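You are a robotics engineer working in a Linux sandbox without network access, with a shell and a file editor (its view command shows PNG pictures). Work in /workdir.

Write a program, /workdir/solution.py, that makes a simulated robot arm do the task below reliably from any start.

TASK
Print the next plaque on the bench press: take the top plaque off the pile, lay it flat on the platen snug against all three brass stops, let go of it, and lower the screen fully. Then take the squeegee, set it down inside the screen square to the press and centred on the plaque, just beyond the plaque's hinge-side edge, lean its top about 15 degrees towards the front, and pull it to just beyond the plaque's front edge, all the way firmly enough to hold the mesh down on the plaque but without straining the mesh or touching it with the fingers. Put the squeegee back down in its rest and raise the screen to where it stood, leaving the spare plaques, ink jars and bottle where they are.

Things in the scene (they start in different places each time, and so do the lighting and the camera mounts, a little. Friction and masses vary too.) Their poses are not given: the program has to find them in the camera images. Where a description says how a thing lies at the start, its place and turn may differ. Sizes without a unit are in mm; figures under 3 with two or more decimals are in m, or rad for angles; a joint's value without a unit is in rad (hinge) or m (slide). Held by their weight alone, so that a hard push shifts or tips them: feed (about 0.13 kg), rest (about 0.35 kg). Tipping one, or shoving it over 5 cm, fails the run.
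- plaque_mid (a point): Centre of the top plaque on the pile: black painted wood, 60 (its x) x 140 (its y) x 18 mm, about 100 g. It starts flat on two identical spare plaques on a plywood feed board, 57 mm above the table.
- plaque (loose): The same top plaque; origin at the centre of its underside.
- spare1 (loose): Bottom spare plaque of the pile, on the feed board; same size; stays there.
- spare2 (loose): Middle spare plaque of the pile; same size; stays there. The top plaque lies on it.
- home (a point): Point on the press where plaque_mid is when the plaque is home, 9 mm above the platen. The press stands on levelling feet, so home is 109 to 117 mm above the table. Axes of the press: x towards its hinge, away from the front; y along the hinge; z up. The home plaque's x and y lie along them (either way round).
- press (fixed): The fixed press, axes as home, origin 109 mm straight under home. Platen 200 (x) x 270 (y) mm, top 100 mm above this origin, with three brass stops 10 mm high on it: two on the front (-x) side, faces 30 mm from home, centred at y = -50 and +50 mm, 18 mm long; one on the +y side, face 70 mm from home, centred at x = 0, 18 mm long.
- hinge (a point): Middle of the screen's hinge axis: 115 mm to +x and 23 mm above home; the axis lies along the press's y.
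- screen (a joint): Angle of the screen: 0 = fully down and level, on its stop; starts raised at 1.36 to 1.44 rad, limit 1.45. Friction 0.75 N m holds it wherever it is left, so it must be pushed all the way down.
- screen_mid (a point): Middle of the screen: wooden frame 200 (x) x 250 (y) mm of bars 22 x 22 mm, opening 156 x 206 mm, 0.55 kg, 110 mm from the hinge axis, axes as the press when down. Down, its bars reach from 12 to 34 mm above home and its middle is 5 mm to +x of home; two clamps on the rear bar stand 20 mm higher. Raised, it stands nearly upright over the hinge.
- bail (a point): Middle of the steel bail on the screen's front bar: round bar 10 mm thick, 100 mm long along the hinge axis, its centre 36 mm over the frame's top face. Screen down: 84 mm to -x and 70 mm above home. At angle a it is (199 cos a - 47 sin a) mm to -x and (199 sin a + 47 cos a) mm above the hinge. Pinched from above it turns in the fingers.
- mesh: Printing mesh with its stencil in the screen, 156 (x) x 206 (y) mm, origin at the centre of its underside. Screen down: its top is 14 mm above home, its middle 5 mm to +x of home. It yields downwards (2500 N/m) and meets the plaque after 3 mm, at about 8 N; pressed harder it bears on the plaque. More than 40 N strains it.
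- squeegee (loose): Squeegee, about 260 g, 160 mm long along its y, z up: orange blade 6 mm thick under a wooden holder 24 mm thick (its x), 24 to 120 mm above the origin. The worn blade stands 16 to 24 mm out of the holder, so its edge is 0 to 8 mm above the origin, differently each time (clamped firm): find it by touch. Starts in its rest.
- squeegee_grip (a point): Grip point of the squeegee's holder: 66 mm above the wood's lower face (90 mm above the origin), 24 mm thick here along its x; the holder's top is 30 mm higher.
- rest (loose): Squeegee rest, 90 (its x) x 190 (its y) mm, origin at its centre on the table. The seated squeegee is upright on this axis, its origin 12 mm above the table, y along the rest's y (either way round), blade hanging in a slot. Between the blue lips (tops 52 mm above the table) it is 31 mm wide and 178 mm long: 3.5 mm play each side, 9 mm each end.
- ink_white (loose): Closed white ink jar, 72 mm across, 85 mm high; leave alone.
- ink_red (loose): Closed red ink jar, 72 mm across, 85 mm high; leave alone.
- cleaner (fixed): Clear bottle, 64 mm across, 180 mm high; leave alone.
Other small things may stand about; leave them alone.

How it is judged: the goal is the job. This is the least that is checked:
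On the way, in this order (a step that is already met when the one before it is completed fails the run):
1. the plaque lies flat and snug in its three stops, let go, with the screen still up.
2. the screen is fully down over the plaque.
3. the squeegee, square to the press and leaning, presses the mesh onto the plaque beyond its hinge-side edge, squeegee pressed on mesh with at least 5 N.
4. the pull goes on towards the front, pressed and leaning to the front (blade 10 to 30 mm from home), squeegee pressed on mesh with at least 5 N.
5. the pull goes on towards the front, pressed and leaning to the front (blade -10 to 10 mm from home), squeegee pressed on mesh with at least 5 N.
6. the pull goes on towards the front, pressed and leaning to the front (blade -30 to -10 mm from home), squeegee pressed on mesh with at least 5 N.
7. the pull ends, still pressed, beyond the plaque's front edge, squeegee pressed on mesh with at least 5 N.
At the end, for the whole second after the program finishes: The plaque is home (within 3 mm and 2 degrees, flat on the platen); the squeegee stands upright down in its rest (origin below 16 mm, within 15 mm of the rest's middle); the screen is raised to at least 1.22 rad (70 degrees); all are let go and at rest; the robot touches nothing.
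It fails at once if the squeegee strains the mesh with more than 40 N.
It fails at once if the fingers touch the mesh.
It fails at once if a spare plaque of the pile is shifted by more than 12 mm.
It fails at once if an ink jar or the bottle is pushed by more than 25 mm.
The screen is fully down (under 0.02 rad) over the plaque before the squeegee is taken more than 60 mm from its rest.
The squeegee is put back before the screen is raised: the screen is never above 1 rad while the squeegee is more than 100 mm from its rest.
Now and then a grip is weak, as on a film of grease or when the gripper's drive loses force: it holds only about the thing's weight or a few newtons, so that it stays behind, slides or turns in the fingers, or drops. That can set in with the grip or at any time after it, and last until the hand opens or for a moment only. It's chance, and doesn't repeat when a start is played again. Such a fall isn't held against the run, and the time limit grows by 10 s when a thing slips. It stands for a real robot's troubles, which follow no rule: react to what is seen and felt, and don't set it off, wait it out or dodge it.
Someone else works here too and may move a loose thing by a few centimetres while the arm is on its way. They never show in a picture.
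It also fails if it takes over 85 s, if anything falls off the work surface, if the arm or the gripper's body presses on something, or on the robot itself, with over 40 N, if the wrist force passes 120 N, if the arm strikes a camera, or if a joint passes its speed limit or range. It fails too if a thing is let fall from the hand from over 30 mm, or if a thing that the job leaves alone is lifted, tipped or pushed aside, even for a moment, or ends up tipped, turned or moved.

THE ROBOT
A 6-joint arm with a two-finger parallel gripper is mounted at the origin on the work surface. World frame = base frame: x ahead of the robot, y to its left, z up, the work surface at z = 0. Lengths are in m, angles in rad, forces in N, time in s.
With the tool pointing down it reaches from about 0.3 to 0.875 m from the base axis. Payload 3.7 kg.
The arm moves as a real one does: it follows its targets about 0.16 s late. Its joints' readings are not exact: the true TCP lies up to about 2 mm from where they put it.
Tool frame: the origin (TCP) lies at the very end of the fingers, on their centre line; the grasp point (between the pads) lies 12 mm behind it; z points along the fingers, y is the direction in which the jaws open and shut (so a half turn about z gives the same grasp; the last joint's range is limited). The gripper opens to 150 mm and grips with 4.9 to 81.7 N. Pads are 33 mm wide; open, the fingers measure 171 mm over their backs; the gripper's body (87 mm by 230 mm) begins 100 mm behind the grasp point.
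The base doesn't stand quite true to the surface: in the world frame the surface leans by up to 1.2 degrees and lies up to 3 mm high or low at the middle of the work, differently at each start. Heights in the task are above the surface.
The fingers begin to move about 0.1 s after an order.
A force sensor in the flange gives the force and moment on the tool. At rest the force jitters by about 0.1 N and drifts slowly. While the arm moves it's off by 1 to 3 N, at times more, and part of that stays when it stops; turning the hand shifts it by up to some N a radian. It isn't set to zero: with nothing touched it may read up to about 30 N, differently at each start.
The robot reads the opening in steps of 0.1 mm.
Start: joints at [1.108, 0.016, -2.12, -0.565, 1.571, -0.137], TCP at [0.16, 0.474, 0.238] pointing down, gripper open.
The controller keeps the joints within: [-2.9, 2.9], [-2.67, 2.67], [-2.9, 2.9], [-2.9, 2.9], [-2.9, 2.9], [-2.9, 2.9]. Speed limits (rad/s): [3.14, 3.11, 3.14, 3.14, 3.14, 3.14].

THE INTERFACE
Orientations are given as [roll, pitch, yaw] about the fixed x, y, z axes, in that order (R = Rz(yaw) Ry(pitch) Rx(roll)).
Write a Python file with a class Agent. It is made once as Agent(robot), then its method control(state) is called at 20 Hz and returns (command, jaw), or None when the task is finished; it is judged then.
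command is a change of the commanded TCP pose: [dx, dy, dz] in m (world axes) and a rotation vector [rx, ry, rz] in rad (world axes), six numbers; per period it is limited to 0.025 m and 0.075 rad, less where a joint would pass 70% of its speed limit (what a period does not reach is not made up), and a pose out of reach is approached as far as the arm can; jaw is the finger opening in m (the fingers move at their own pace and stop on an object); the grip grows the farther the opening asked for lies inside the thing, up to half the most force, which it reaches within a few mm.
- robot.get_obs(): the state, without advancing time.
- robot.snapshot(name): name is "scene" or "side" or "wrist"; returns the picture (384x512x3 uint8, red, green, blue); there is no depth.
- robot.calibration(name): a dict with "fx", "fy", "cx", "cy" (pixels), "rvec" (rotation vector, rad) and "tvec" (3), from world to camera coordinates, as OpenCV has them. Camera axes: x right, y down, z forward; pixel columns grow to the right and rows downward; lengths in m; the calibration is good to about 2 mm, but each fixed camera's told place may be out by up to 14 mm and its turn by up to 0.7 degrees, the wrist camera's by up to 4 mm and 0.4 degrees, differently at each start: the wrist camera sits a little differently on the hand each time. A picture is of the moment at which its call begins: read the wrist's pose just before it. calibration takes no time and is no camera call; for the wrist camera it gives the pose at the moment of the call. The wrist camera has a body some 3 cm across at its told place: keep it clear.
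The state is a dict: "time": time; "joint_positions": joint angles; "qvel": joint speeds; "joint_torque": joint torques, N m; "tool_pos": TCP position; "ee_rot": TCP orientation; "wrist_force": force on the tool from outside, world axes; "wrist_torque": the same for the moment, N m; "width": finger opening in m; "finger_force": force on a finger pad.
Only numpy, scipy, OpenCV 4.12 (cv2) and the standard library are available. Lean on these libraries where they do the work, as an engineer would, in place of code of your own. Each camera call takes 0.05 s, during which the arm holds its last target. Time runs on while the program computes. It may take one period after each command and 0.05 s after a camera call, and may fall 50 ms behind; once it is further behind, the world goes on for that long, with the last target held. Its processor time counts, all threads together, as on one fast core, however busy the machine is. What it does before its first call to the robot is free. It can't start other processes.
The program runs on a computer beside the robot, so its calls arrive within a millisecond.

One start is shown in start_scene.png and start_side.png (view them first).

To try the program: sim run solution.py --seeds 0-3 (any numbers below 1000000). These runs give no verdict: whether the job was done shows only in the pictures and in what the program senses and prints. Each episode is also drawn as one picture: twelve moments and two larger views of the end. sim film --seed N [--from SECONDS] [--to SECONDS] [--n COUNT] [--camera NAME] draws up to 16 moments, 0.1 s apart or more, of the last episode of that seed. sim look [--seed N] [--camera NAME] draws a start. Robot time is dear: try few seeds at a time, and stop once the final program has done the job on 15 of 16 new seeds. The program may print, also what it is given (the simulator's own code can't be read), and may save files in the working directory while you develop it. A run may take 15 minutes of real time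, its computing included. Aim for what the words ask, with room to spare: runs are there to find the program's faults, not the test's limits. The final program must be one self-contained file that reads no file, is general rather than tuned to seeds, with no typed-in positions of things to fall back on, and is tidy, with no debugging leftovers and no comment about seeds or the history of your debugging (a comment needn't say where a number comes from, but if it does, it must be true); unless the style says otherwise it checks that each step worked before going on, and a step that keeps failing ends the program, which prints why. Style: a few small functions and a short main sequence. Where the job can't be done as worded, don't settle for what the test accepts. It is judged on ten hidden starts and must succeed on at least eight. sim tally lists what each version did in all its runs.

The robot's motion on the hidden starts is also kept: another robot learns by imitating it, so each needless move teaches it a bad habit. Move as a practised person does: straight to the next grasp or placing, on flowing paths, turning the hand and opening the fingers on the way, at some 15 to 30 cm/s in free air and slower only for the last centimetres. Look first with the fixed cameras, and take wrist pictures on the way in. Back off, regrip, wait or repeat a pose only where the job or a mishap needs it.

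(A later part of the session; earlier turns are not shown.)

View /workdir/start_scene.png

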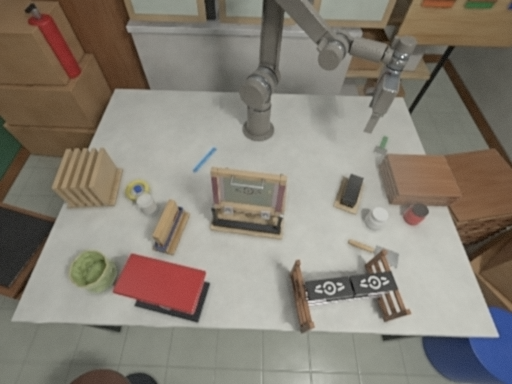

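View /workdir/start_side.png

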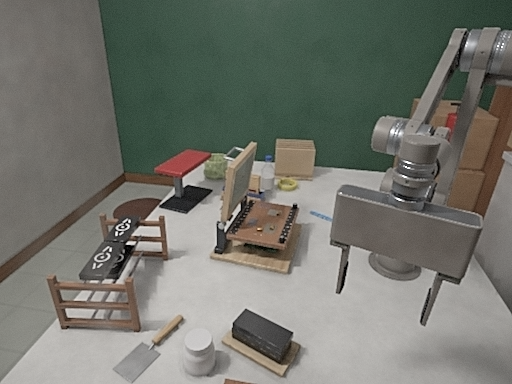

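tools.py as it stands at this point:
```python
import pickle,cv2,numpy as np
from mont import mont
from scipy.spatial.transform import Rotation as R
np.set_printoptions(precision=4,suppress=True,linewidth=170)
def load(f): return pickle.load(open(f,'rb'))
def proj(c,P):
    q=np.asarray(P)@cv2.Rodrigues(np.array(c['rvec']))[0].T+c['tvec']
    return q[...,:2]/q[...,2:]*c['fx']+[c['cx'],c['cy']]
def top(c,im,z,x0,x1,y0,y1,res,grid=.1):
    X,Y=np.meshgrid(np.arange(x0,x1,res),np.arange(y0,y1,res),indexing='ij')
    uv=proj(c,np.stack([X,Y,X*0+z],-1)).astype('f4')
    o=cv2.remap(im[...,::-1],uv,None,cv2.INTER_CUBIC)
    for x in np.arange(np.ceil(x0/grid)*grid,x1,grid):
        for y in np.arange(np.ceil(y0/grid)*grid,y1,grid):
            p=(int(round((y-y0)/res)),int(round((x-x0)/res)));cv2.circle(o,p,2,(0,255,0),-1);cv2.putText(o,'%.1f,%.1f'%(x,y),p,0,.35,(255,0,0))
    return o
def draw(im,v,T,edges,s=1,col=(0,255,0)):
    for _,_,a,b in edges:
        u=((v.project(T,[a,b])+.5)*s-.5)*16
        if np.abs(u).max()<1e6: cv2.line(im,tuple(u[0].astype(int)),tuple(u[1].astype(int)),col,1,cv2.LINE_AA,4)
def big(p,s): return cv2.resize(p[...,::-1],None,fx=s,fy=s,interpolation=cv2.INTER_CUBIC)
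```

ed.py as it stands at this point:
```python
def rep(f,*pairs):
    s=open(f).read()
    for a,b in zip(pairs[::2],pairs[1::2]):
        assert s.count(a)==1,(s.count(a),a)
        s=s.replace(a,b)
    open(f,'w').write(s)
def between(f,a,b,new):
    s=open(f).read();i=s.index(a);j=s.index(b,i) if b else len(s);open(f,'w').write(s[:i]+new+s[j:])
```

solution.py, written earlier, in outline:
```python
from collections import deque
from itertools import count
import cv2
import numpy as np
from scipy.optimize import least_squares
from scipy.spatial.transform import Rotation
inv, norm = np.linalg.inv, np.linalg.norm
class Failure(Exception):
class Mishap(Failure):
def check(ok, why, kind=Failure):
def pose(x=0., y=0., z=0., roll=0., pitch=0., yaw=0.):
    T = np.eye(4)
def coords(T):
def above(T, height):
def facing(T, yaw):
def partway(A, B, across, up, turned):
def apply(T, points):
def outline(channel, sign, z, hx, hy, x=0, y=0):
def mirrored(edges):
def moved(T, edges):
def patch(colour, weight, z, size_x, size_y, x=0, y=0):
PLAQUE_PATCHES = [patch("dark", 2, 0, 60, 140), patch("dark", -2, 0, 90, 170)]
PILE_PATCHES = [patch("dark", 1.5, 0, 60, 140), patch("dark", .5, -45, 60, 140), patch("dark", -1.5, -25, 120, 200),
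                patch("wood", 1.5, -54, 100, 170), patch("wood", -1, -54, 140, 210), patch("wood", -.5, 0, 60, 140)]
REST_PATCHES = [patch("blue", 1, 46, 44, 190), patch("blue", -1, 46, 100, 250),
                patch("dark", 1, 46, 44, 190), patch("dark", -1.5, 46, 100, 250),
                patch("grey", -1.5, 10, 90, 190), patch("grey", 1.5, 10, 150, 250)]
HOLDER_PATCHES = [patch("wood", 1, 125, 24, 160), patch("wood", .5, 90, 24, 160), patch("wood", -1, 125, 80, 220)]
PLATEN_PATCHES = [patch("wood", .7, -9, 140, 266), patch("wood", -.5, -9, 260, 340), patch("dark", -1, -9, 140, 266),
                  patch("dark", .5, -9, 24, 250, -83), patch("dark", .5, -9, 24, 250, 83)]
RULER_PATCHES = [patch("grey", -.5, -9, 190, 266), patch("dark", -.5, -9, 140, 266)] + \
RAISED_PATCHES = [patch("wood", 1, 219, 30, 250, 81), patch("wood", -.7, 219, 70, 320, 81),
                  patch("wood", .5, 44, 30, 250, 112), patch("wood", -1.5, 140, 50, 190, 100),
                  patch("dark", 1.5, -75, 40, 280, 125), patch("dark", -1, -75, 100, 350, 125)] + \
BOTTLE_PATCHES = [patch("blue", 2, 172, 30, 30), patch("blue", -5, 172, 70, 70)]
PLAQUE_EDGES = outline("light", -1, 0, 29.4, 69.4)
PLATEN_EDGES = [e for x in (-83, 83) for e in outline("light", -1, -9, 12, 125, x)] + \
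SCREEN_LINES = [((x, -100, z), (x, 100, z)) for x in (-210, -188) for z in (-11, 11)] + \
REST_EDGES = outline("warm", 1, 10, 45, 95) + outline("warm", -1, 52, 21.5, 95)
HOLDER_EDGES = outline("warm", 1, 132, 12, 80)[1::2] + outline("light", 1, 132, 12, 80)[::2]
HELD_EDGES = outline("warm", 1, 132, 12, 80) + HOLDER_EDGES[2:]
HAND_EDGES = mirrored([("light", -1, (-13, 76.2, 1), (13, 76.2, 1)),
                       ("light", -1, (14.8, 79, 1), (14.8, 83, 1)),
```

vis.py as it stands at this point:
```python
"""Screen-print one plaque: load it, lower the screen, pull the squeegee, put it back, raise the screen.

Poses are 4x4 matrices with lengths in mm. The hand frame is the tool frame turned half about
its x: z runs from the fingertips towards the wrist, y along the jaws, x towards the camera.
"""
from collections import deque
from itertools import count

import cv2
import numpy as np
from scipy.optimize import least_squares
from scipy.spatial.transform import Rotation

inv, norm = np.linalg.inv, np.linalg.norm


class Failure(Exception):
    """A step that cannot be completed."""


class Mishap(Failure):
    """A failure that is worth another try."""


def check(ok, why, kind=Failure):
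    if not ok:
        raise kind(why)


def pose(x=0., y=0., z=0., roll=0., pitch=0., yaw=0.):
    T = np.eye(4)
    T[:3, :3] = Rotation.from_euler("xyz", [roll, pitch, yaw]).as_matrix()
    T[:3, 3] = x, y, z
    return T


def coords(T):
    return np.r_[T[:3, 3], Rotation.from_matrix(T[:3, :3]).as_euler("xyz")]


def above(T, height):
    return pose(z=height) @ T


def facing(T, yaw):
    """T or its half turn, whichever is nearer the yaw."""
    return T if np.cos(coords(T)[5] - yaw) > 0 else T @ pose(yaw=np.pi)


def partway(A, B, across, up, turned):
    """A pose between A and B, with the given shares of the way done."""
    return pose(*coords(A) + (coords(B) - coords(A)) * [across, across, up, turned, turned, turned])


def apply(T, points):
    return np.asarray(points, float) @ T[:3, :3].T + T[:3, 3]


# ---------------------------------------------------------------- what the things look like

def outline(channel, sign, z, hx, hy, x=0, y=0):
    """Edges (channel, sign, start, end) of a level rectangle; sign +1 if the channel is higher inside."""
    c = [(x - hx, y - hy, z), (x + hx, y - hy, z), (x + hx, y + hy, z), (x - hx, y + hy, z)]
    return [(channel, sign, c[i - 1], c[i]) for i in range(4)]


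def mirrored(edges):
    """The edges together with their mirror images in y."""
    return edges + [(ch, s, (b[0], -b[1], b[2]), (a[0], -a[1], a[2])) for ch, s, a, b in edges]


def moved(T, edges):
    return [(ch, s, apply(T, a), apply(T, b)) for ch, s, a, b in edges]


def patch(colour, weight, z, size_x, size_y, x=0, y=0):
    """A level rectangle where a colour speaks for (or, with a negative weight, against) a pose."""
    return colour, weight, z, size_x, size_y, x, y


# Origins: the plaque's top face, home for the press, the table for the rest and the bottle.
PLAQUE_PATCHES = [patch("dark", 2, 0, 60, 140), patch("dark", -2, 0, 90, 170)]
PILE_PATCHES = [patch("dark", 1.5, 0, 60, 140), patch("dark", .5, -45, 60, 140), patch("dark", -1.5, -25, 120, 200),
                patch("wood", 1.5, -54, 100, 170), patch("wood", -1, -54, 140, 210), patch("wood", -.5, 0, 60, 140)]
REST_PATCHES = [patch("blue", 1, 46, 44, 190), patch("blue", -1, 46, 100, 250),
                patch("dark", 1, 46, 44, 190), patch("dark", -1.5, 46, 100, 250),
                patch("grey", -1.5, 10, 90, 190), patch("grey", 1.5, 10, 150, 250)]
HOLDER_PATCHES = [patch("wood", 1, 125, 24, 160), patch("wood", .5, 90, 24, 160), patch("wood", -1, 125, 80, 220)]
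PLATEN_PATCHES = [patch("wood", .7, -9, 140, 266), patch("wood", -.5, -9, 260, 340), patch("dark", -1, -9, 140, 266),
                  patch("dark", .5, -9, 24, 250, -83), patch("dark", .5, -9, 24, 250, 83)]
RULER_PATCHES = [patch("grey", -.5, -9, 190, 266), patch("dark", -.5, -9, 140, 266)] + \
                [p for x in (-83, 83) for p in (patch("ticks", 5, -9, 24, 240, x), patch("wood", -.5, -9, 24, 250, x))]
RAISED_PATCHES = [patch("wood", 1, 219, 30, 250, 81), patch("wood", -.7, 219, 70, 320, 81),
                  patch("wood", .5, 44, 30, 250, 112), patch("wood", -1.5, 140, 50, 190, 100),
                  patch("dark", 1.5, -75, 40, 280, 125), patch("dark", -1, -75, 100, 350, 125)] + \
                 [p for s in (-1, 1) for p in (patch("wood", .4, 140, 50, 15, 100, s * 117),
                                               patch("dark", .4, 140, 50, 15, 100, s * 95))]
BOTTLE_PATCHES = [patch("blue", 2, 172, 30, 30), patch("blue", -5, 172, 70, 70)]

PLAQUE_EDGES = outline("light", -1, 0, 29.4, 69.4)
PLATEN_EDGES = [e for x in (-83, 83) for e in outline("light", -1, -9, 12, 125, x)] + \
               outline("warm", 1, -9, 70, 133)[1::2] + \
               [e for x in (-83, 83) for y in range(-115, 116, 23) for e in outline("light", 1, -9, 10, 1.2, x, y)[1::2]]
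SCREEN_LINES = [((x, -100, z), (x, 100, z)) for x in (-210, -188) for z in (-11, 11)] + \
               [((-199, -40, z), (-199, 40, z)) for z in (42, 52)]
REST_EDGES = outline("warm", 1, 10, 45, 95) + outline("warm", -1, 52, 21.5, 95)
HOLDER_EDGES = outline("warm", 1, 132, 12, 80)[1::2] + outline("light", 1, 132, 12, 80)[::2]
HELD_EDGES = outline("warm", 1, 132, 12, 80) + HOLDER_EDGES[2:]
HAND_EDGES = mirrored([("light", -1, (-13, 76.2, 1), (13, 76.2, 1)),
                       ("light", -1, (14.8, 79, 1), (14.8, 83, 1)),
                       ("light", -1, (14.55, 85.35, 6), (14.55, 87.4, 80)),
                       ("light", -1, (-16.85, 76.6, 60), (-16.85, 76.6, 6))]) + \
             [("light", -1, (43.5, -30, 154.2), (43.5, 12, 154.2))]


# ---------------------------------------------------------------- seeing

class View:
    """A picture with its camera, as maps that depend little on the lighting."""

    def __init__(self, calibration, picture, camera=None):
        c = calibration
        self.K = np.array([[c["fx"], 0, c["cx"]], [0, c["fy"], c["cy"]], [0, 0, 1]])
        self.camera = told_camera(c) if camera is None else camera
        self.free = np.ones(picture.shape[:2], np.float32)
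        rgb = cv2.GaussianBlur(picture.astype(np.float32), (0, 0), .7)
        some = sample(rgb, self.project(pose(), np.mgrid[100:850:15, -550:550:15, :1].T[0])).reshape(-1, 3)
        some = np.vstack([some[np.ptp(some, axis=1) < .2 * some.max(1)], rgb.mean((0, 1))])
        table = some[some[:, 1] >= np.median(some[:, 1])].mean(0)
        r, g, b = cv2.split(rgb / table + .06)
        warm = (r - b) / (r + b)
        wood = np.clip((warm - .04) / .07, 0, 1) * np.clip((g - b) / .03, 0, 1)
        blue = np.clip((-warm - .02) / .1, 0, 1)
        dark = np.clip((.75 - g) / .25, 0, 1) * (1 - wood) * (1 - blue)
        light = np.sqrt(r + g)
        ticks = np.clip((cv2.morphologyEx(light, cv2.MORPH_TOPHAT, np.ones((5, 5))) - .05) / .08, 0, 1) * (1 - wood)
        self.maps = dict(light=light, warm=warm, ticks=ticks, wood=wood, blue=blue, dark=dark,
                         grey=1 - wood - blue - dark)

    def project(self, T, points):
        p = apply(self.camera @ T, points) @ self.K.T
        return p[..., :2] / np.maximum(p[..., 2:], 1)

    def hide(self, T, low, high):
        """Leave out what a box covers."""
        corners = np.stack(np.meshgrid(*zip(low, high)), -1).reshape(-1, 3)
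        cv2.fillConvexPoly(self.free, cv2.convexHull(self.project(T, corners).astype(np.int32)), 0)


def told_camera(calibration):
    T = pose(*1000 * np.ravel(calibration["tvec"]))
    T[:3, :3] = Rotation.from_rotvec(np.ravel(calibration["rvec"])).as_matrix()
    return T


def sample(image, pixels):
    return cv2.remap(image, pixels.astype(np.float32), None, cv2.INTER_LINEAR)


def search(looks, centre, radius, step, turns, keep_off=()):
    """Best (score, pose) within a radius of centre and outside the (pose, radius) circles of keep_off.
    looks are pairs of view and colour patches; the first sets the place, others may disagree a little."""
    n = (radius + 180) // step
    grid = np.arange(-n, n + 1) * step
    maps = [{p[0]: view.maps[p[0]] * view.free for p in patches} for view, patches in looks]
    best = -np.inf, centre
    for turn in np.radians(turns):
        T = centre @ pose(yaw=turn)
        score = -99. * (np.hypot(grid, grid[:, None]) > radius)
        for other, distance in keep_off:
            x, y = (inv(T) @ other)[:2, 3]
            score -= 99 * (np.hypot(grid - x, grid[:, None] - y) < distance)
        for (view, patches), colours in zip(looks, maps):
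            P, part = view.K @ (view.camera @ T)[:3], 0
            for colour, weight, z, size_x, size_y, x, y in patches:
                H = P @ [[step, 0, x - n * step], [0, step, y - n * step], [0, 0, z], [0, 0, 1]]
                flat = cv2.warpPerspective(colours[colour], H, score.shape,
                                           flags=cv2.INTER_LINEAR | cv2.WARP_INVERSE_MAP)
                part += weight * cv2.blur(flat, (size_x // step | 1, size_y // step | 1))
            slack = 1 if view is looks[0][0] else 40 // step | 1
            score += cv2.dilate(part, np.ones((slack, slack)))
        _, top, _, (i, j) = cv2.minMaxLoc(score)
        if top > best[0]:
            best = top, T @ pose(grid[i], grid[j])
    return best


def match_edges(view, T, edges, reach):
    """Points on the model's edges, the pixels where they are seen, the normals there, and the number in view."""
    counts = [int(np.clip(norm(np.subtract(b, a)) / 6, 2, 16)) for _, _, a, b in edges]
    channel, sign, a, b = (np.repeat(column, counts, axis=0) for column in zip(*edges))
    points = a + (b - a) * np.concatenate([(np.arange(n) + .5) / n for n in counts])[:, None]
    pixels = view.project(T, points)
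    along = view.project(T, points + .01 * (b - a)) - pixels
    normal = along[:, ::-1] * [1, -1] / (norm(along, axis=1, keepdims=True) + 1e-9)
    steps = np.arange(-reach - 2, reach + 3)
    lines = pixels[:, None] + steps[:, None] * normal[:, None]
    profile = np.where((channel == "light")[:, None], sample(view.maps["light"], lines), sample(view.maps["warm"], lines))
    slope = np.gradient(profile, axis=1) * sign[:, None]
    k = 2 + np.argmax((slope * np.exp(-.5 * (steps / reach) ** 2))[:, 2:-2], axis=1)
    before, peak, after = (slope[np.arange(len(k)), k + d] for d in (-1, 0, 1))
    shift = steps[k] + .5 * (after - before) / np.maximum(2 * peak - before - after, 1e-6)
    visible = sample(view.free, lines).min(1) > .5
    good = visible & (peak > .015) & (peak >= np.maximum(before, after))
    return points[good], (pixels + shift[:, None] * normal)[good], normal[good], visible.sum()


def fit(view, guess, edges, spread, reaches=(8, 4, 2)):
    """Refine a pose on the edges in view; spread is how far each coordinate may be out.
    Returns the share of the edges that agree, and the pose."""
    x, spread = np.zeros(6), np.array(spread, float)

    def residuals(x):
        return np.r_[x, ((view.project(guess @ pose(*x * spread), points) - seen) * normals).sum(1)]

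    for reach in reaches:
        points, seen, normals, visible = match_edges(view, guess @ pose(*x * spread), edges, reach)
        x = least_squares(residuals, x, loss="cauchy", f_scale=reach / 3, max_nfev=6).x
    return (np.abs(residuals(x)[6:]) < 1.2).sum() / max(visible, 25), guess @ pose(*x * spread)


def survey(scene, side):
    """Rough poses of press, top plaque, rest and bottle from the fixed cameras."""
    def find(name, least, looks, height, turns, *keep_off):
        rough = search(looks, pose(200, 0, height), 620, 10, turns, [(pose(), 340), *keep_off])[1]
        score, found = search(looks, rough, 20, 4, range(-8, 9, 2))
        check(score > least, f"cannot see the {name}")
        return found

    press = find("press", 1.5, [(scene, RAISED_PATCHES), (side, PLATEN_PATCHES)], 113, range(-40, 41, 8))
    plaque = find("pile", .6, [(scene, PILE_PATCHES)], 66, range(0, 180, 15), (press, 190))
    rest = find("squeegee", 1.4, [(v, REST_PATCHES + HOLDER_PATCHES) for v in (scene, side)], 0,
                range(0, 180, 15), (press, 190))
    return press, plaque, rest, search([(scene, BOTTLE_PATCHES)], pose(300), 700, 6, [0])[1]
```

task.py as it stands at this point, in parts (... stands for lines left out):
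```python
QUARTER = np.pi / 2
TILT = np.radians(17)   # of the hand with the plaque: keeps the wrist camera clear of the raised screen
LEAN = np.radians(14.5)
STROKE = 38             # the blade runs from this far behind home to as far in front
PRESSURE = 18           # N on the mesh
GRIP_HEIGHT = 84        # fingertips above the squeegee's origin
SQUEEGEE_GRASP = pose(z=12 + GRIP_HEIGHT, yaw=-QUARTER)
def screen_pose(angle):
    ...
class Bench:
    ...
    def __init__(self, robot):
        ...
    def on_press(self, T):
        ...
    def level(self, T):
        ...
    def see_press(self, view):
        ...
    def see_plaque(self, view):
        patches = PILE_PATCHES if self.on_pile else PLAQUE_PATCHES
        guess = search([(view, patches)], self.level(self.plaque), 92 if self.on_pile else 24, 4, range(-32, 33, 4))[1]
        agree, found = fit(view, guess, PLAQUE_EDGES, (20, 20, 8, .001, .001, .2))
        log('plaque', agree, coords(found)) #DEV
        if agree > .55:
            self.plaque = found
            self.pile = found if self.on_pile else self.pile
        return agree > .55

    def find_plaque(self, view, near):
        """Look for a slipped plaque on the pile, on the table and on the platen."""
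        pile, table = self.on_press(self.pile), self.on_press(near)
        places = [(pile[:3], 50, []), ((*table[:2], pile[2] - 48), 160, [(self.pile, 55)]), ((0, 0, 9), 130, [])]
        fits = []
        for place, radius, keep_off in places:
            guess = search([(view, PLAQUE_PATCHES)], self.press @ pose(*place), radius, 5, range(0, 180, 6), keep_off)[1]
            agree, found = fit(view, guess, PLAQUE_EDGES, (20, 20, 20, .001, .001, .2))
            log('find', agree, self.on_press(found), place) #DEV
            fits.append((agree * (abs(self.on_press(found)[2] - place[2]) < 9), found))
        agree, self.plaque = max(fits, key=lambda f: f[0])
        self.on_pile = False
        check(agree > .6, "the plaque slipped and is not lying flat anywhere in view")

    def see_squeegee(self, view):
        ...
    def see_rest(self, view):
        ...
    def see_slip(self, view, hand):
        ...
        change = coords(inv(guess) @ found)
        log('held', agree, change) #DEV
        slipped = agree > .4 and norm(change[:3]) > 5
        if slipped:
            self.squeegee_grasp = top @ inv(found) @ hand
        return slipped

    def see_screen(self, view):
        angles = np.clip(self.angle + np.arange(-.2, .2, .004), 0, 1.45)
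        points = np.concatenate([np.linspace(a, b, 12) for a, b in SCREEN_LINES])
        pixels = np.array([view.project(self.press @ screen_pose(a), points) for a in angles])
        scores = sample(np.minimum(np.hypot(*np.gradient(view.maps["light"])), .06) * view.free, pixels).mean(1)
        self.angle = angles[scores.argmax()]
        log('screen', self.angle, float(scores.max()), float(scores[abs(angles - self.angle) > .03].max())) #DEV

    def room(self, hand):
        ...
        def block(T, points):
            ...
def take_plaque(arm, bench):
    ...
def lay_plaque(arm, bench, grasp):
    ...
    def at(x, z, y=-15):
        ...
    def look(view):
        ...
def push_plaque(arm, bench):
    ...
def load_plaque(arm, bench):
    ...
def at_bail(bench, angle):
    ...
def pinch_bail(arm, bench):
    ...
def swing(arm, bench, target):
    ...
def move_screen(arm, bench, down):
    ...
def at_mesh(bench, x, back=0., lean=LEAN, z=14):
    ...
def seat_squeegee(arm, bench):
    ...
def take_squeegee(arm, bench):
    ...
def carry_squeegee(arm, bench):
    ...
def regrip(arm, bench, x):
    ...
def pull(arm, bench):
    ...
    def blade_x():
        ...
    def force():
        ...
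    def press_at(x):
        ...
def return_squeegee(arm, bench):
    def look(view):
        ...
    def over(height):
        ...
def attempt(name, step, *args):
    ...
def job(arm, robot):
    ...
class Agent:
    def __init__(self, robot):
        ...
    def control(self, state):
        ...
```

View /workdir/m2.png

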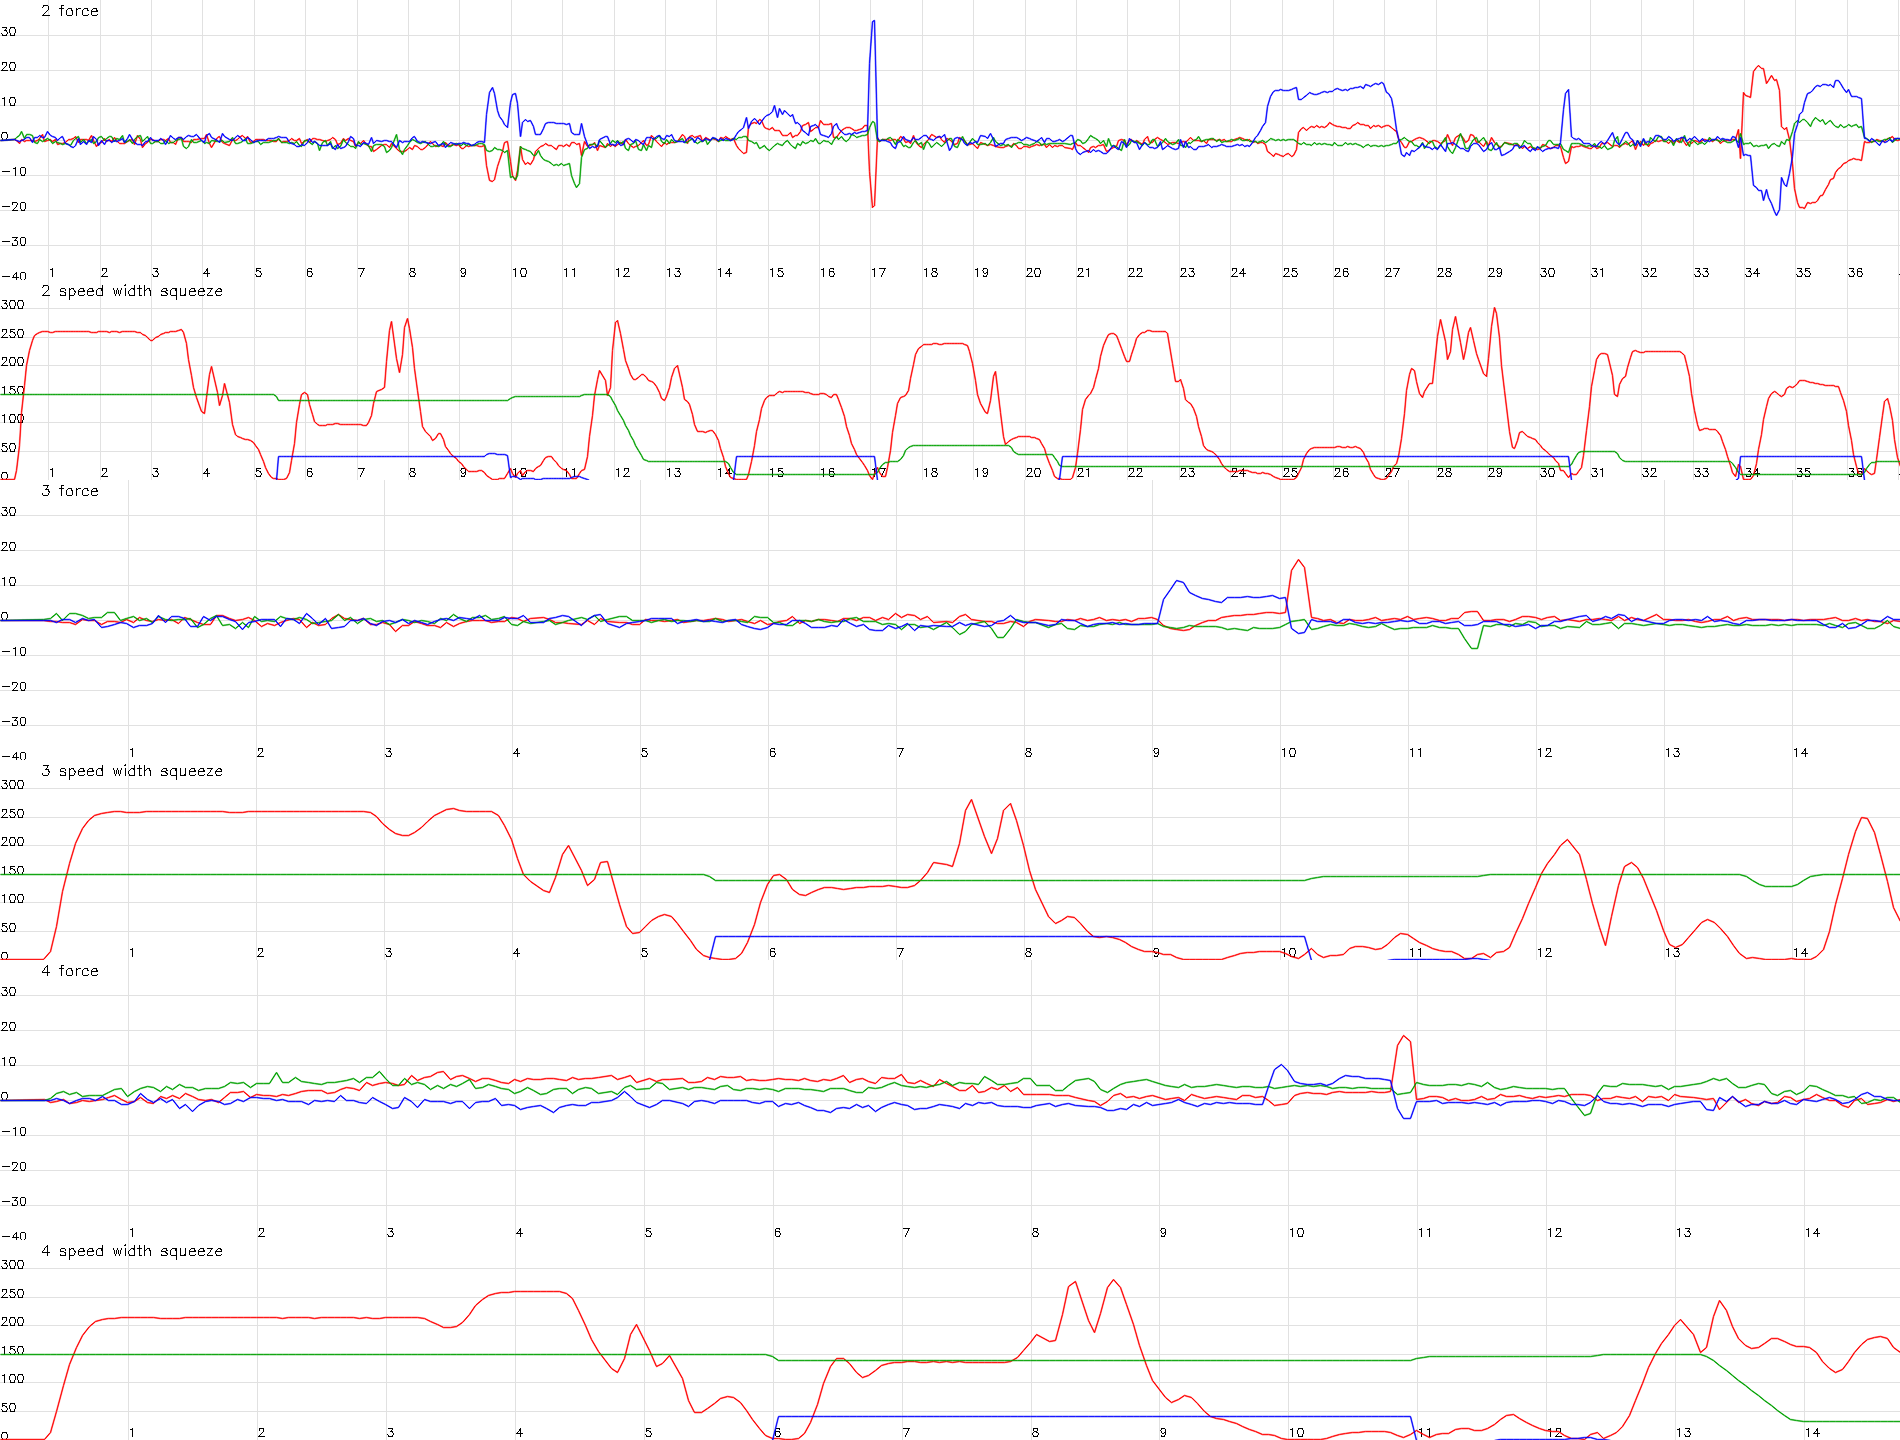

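```bash
cd /workdir; cat > t5.py <<'E'
from tools import *
from solution import *
o=[]
def press_of(L): return [r[1] for k,g,e,r in L['fits'] if len(e)>40 and r[0]>.8][-1]
for sd,ts in((3,[12.24]),(4,[13.04,14.74]),(2,[13.22,37.02,27.77])):
    L=load(f'd/run{sd}.pkl');P=press_of(L)
    for i,(t,c,p,cam) in enumerate(L['snaps']):
        if min(abs(t-x) for x in ts)>.02: continue
        v=View(c,p,cam);im=big(p,2.5)
        if t<13.1: draw(im,v,P@pose(z=9),PLAQUE_EDGES[::2],2.5)
        else: draw(im,v,P@screen_pose(1.38 if abs(t-27.8)>1 else 0),[(0,0,a,b) for a,b in SCREEN_LINES],2.5)
        o.append(im[100:800,250:1000])
mont(o,3,'m1.png',.87)
E
python3 t5.py
```

View /workdir/m1.png

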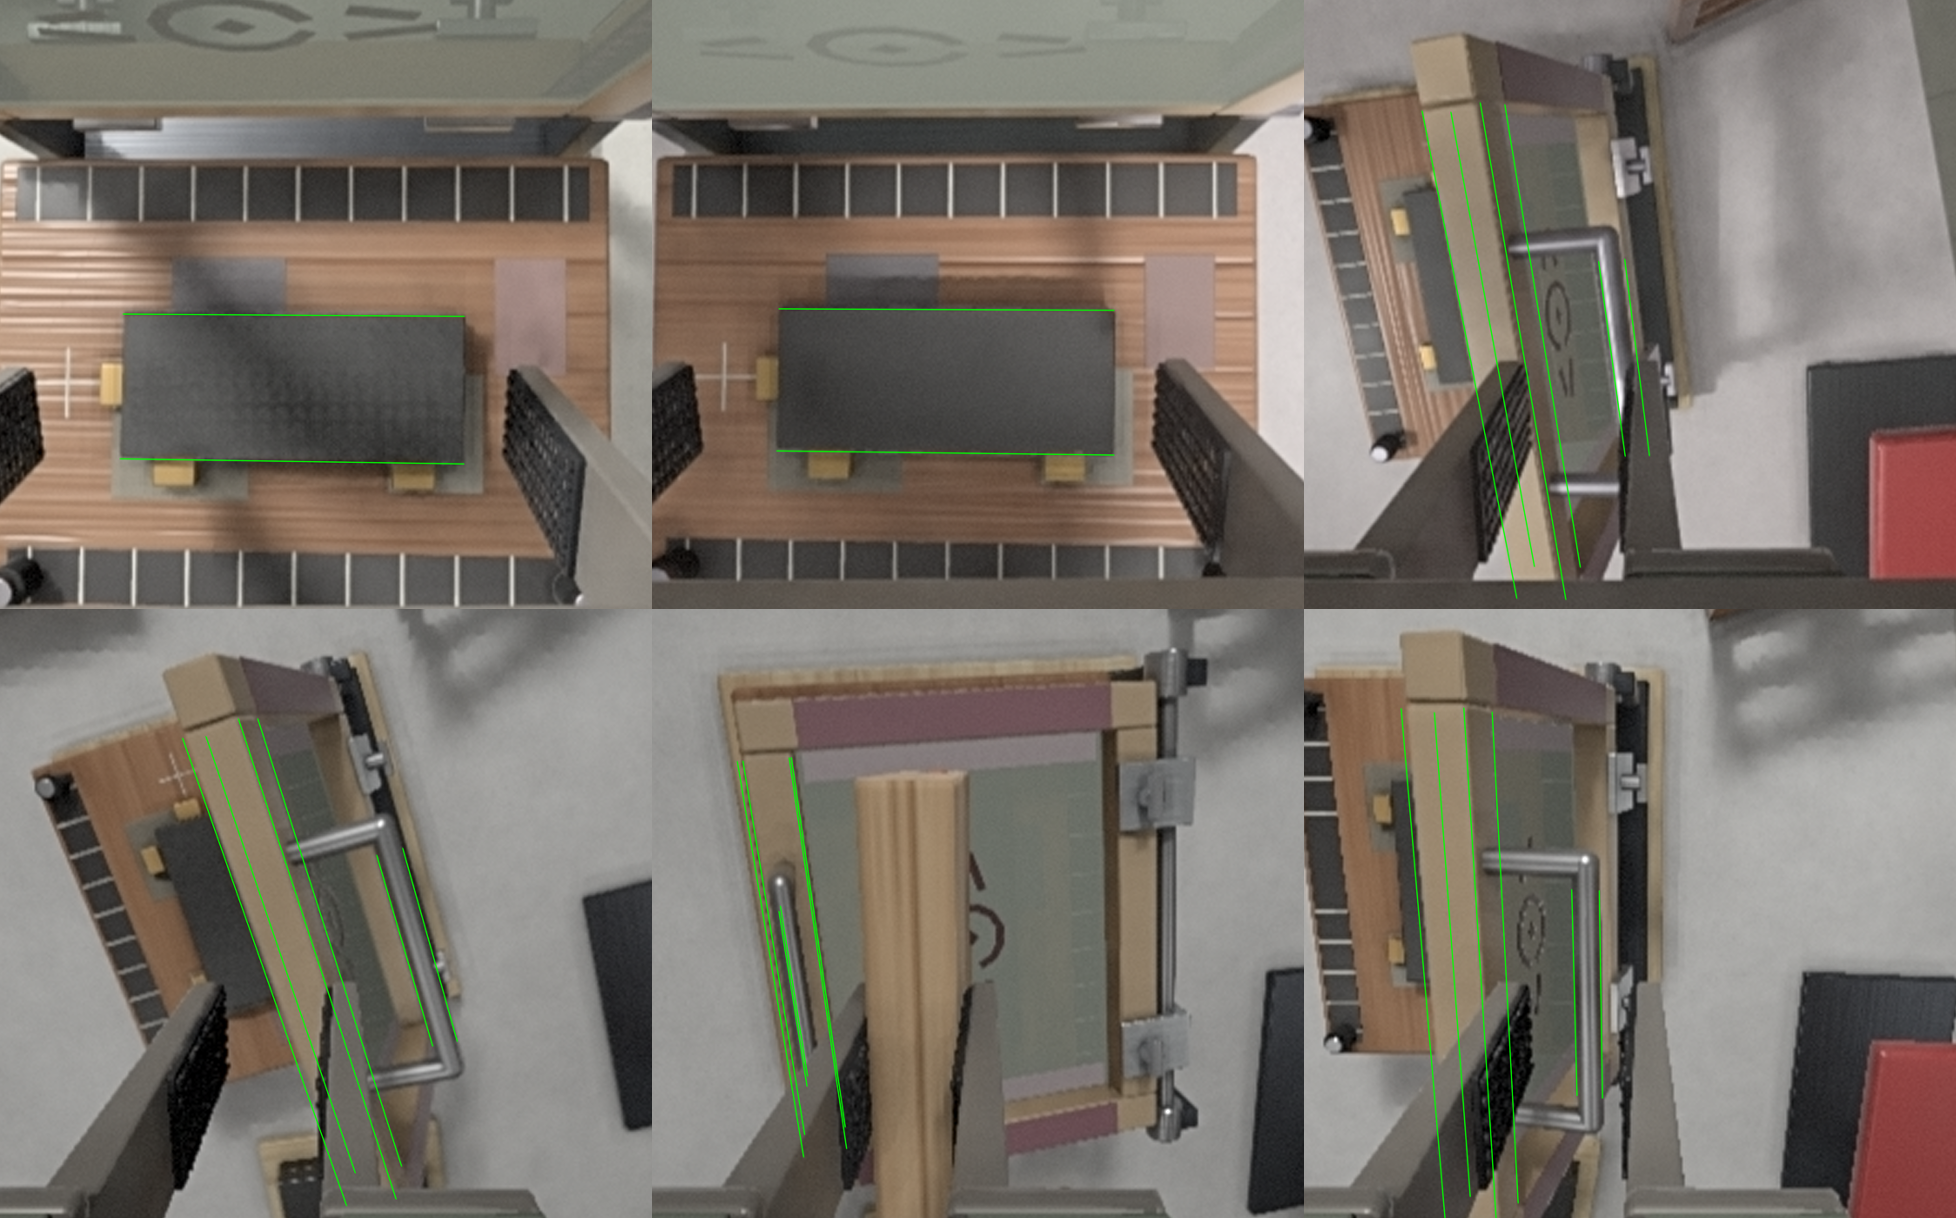

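```bash
cd /workdir; python3 - <<'E'
from ed import *
between('vis.py','SCREEN_LINES =','REST_EDGES =','''# Lines along the hinge in the screen's frame: (cue, weight, x, z, half length) on the front bar and the bail.
SCREEN_LINES = [("edge", 1, -210, -11, 124), ("edge", .5, -210, 11, 124), ("edge", .5, -188, 11, 124),
                ("edge", .5, -199, 42.5, 44), ("edge", .5, -199, 51.5, 44), ("wood", -1, -199, 47, 44)] + \\
               [(cue, w, -210, z, 100) for z in (-7, 0, 7) for cue, w in (("edge", -.3), ("wood", .4))]
''')
rep('vis.py','PLAQUE_EDGES = outline("light", -1, 0, 29.4, 69.4)','PLAQUE_EDGES = outline("light", -1, 0, 29.4, 69.4)\nPLAQUE_ROUGH_EDGES = outline("unblack", -1, 0, 29.4, 69.4)',
'dict(light=light, warm=warm, ticks=ticks, wood=wood, blue=blue, dark=dark,\n                         grey','dict(light=light, warm=warm, unblack=np.minimum(light + 3 * warm, 1.5), ticks=ticks,\n                         wood=wood, blue=blue, dark=dark, grey',
'''    profile = np.where((channel == "light")[:, None], sample(view.maps["light"], lines), sample(view.maps["warm"], lines))
''','''    profile = sum((channel == name)[:, None] * sample(view.maps[name], lines) for name in set(channel))
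''','''def survey(''','''def fit_plaque(view, guess, height_spread):
    """Colour tells the plaque from its shadow; brightness then gives the sharper edges."""
    for edges, reaches in (PLAQUE_ROUGH_EDGES, (8, 4)), (PLAQUE_EDGES, (2, 2)):
        agree, guess = fit(view, guess, edges, (20, 20, height_spread, .001, .001, .2), reaches)
    return agree, guess


def screen_scores(view, poses):
    """How well the screen's front bar and bail fit the picture at each of the poses."""
    scores = 0
    for cue, weight, x, z, half in SCREEN_LINES:
        line = np.linspace((x, -half, z, 1), (x, half, z, 1), 30)
        pixels = view.project(pose(), (line @ poses.transpose(0, 2, 1))[..., :3])
        if cue == "edge":
            across = (pixels[:, -1:] - pixels[:, :1])[..., ::-1] * [1, -1]
            across *= 1.5 / norm(across, axis=2, keepdims=True)
            value = np.minimum(sum(gain * np.abs(sample(view.maps[m], pixels + across) - sample(view.maps[m], pixels - across))
                                   for m, gain in (("light", 5), ("warm", 10))), 1)
        else:
            value = sample(view.maps[cue], pixels)
        free = sample(view.free, pixels)
        scores += weight * ((value * free).sum(1) + 1) / (free.sum(1) + 2)
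    return scores


def survey(''')
between('task.py','    def see_screen','    def room','''    def see_screen(self, views, low, high):
        angles = np.clip(np.arange(low, high, .003), 0, 1.45)
        poses = np.array([self.press @ screen_pose(a) for a in angles])
        scores = np.mean([screen_scores(view, poses) for view in views], axis=0)
        self.angle = angles[scores.argmax()]
        log('screen', self.angle, float(scores.max()), float(scores[abs(angles - self.angle) > .025].max()), np.array([angles[screen_scores(v, poses).argmax()] * 100 for v in views])) #DEV
        return scores.max()

''')
rep('task.py','''        agree, found = fit(view, guess, PLAQUE_EDGES, (20, 20, 8, .001, .001, .2))
''','''        agree, found = fit_plaque(view, guess, .02 if self.on_press(guess)[2] > -5 else 5)
''','fit(view, guess, PLAQUE_EDGES, (20, 20, 20, .001, .001, .2))','fit_plaque(view, guess, .02 if place[2] > -5 else 20)')
E
cat vis.py arm.py task.py > lib.py; cat > t6.py <<'E'
from tools import *
import lib,time
from lib import *
np.set_printoptions(precision=2)
lib.log=lambda *a:print(*[np.round(x,3) if not isinstance(x,str) else x for x in a])
def press_of(L): return [r[1] for k,g,e,r in L['fits'] if len(e)>40 and r[0]>.8][-1]
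b=Bench.__new__(Bench)
for sd,ts in((3,[12.24,12.84]),(4,[13.04,14.74]),(2,[11.72,13.22,37.02,27.77,22.8])):
    L=load(f'd/run{sd}.pkl');b.press=press_of(L)
    for i,(t,c,p,cam) in enumerate(L['snaps']):
        v=View(c,p,cam);v.free=L['free'][i].astype('f4')
        if 3<t<5.5:
            b.plaque=[r[1] for k,g,e,r in L['fits'] if k==i][0];print(coords(b.plaque));b.on_pile=True;b.see_plaque(v)
        if min(abs(t-x) for x in ts)>.05: continue
        print(sd,t,end=' ')
        if t<13.1: b.plaque=b.press@pose(z=9);b.on_pile=False;b.see_plaque(v);print(b.on_press(b.plaque)*[1,1,1,1,1,57])
        else: b.see_screen([v],0,1.45)
for st,c,im in load('d/w2.pkl')[5:9]:
    H=pose(*st['tool_pos']*1000,*st['ee_rot'])@pose(roll=np.pi);b.see_screen([View(c,im,L['mount']@inv(H))],0,1.45)
E
python3 t6.py
```

```text
[ 556.07 -341.02   59.11   -0.      0.      1.61]
plaque 0.7 [ 555.85 -341.28   58.67   -0.02   -0.01    1.61]
[ 555.91 -340.86   59.5    -0.      0.      1.61]
plaque 0.8 [ 555.74 -341.07   59.57   -0.02   -0.01    1.61]
[ 556.15 -341.03   58.35   -0.      0.      1.61]
plaque 0.76 [ 555.9  -341.12   58.89   -0.02   -0.01    1.61]
3 12.2417 plaque 0.66 [535.41 -31.83 119.67   0.01  -0.02   0.02]
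[ 0.75 -0.34  9.   -0.    0.   -0.62]
3 12.8417 plaque 0.44 [535.36 -36.33 119.62   0.01  -0.02   0.02]
[ 0.  0.  9. -0.  0. -0.]
[ 454.21 -374.99   68.97   -0.      0.     -2.16]
plaque 0.84 [ 454.44 -375.02   69.47   -0.02   -0.01   -2.17]
[ 453.89 -375.58   68.47   -0.      0.     -2.16]
plaque 0.84 [ 454.34 -375.45   68.64   -0.02   -0.01   -2.16]
[ 453.87 -375.52   67.96   -0.      0.     -2.16]
plaque 0.84 [ 454.09 -375.68   68.2    -0.02   -0.01   -2.16]
4 13.0417 plaque 0.6 [568.76   2.44 124.6   -0.01   0.02  -0.17]
[ 0.52 -0.22  9.   -0.    0.   -0.42]
4 14.7417 screen 1.374 3.129 2.23 [137.4]
[ 500.79 -328.7    54.4     0.     -0.      1.25]
plaque 0.9 [ 501.11 -328.31   57.93    0.     -0.01    1.25]
[ 500.24 -328.45   53.38   -0.     -0.      1.25]
plaque 0.92 [ 500.59 -328.17   56.43    0.     -0.01    1.25]
[ 500.39 -328.58   54.26    0.     -0.      1.25]
plaque 1.0 [ 500.79 -328.35   57.41    0.     -0.01    1.25]
2 11.725 plaque 0.72 [546.06 -26.57 122.25   0.01  -0.    -0.19]
[ 3.47 -1.06  9.    0.    0.   -1.47]
2 13.225 screen 1.38 3.346 1.638 [138.]
2 22.775 screen 1.014 1.779 1.584 [101.4]
2 27.775 screen 0.075 2.769 2.746 [7.5]
2 37.025 screen 1.386 3.386 1.931 [138.6]
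screen 0.156 2.551 2.286 [15.6]
screen 1.371 3.405 2.897 [137.1]
screen 1.383 3.069 2.23 [138.3]
screen 1.38 2.031 2.003 [138.]
```

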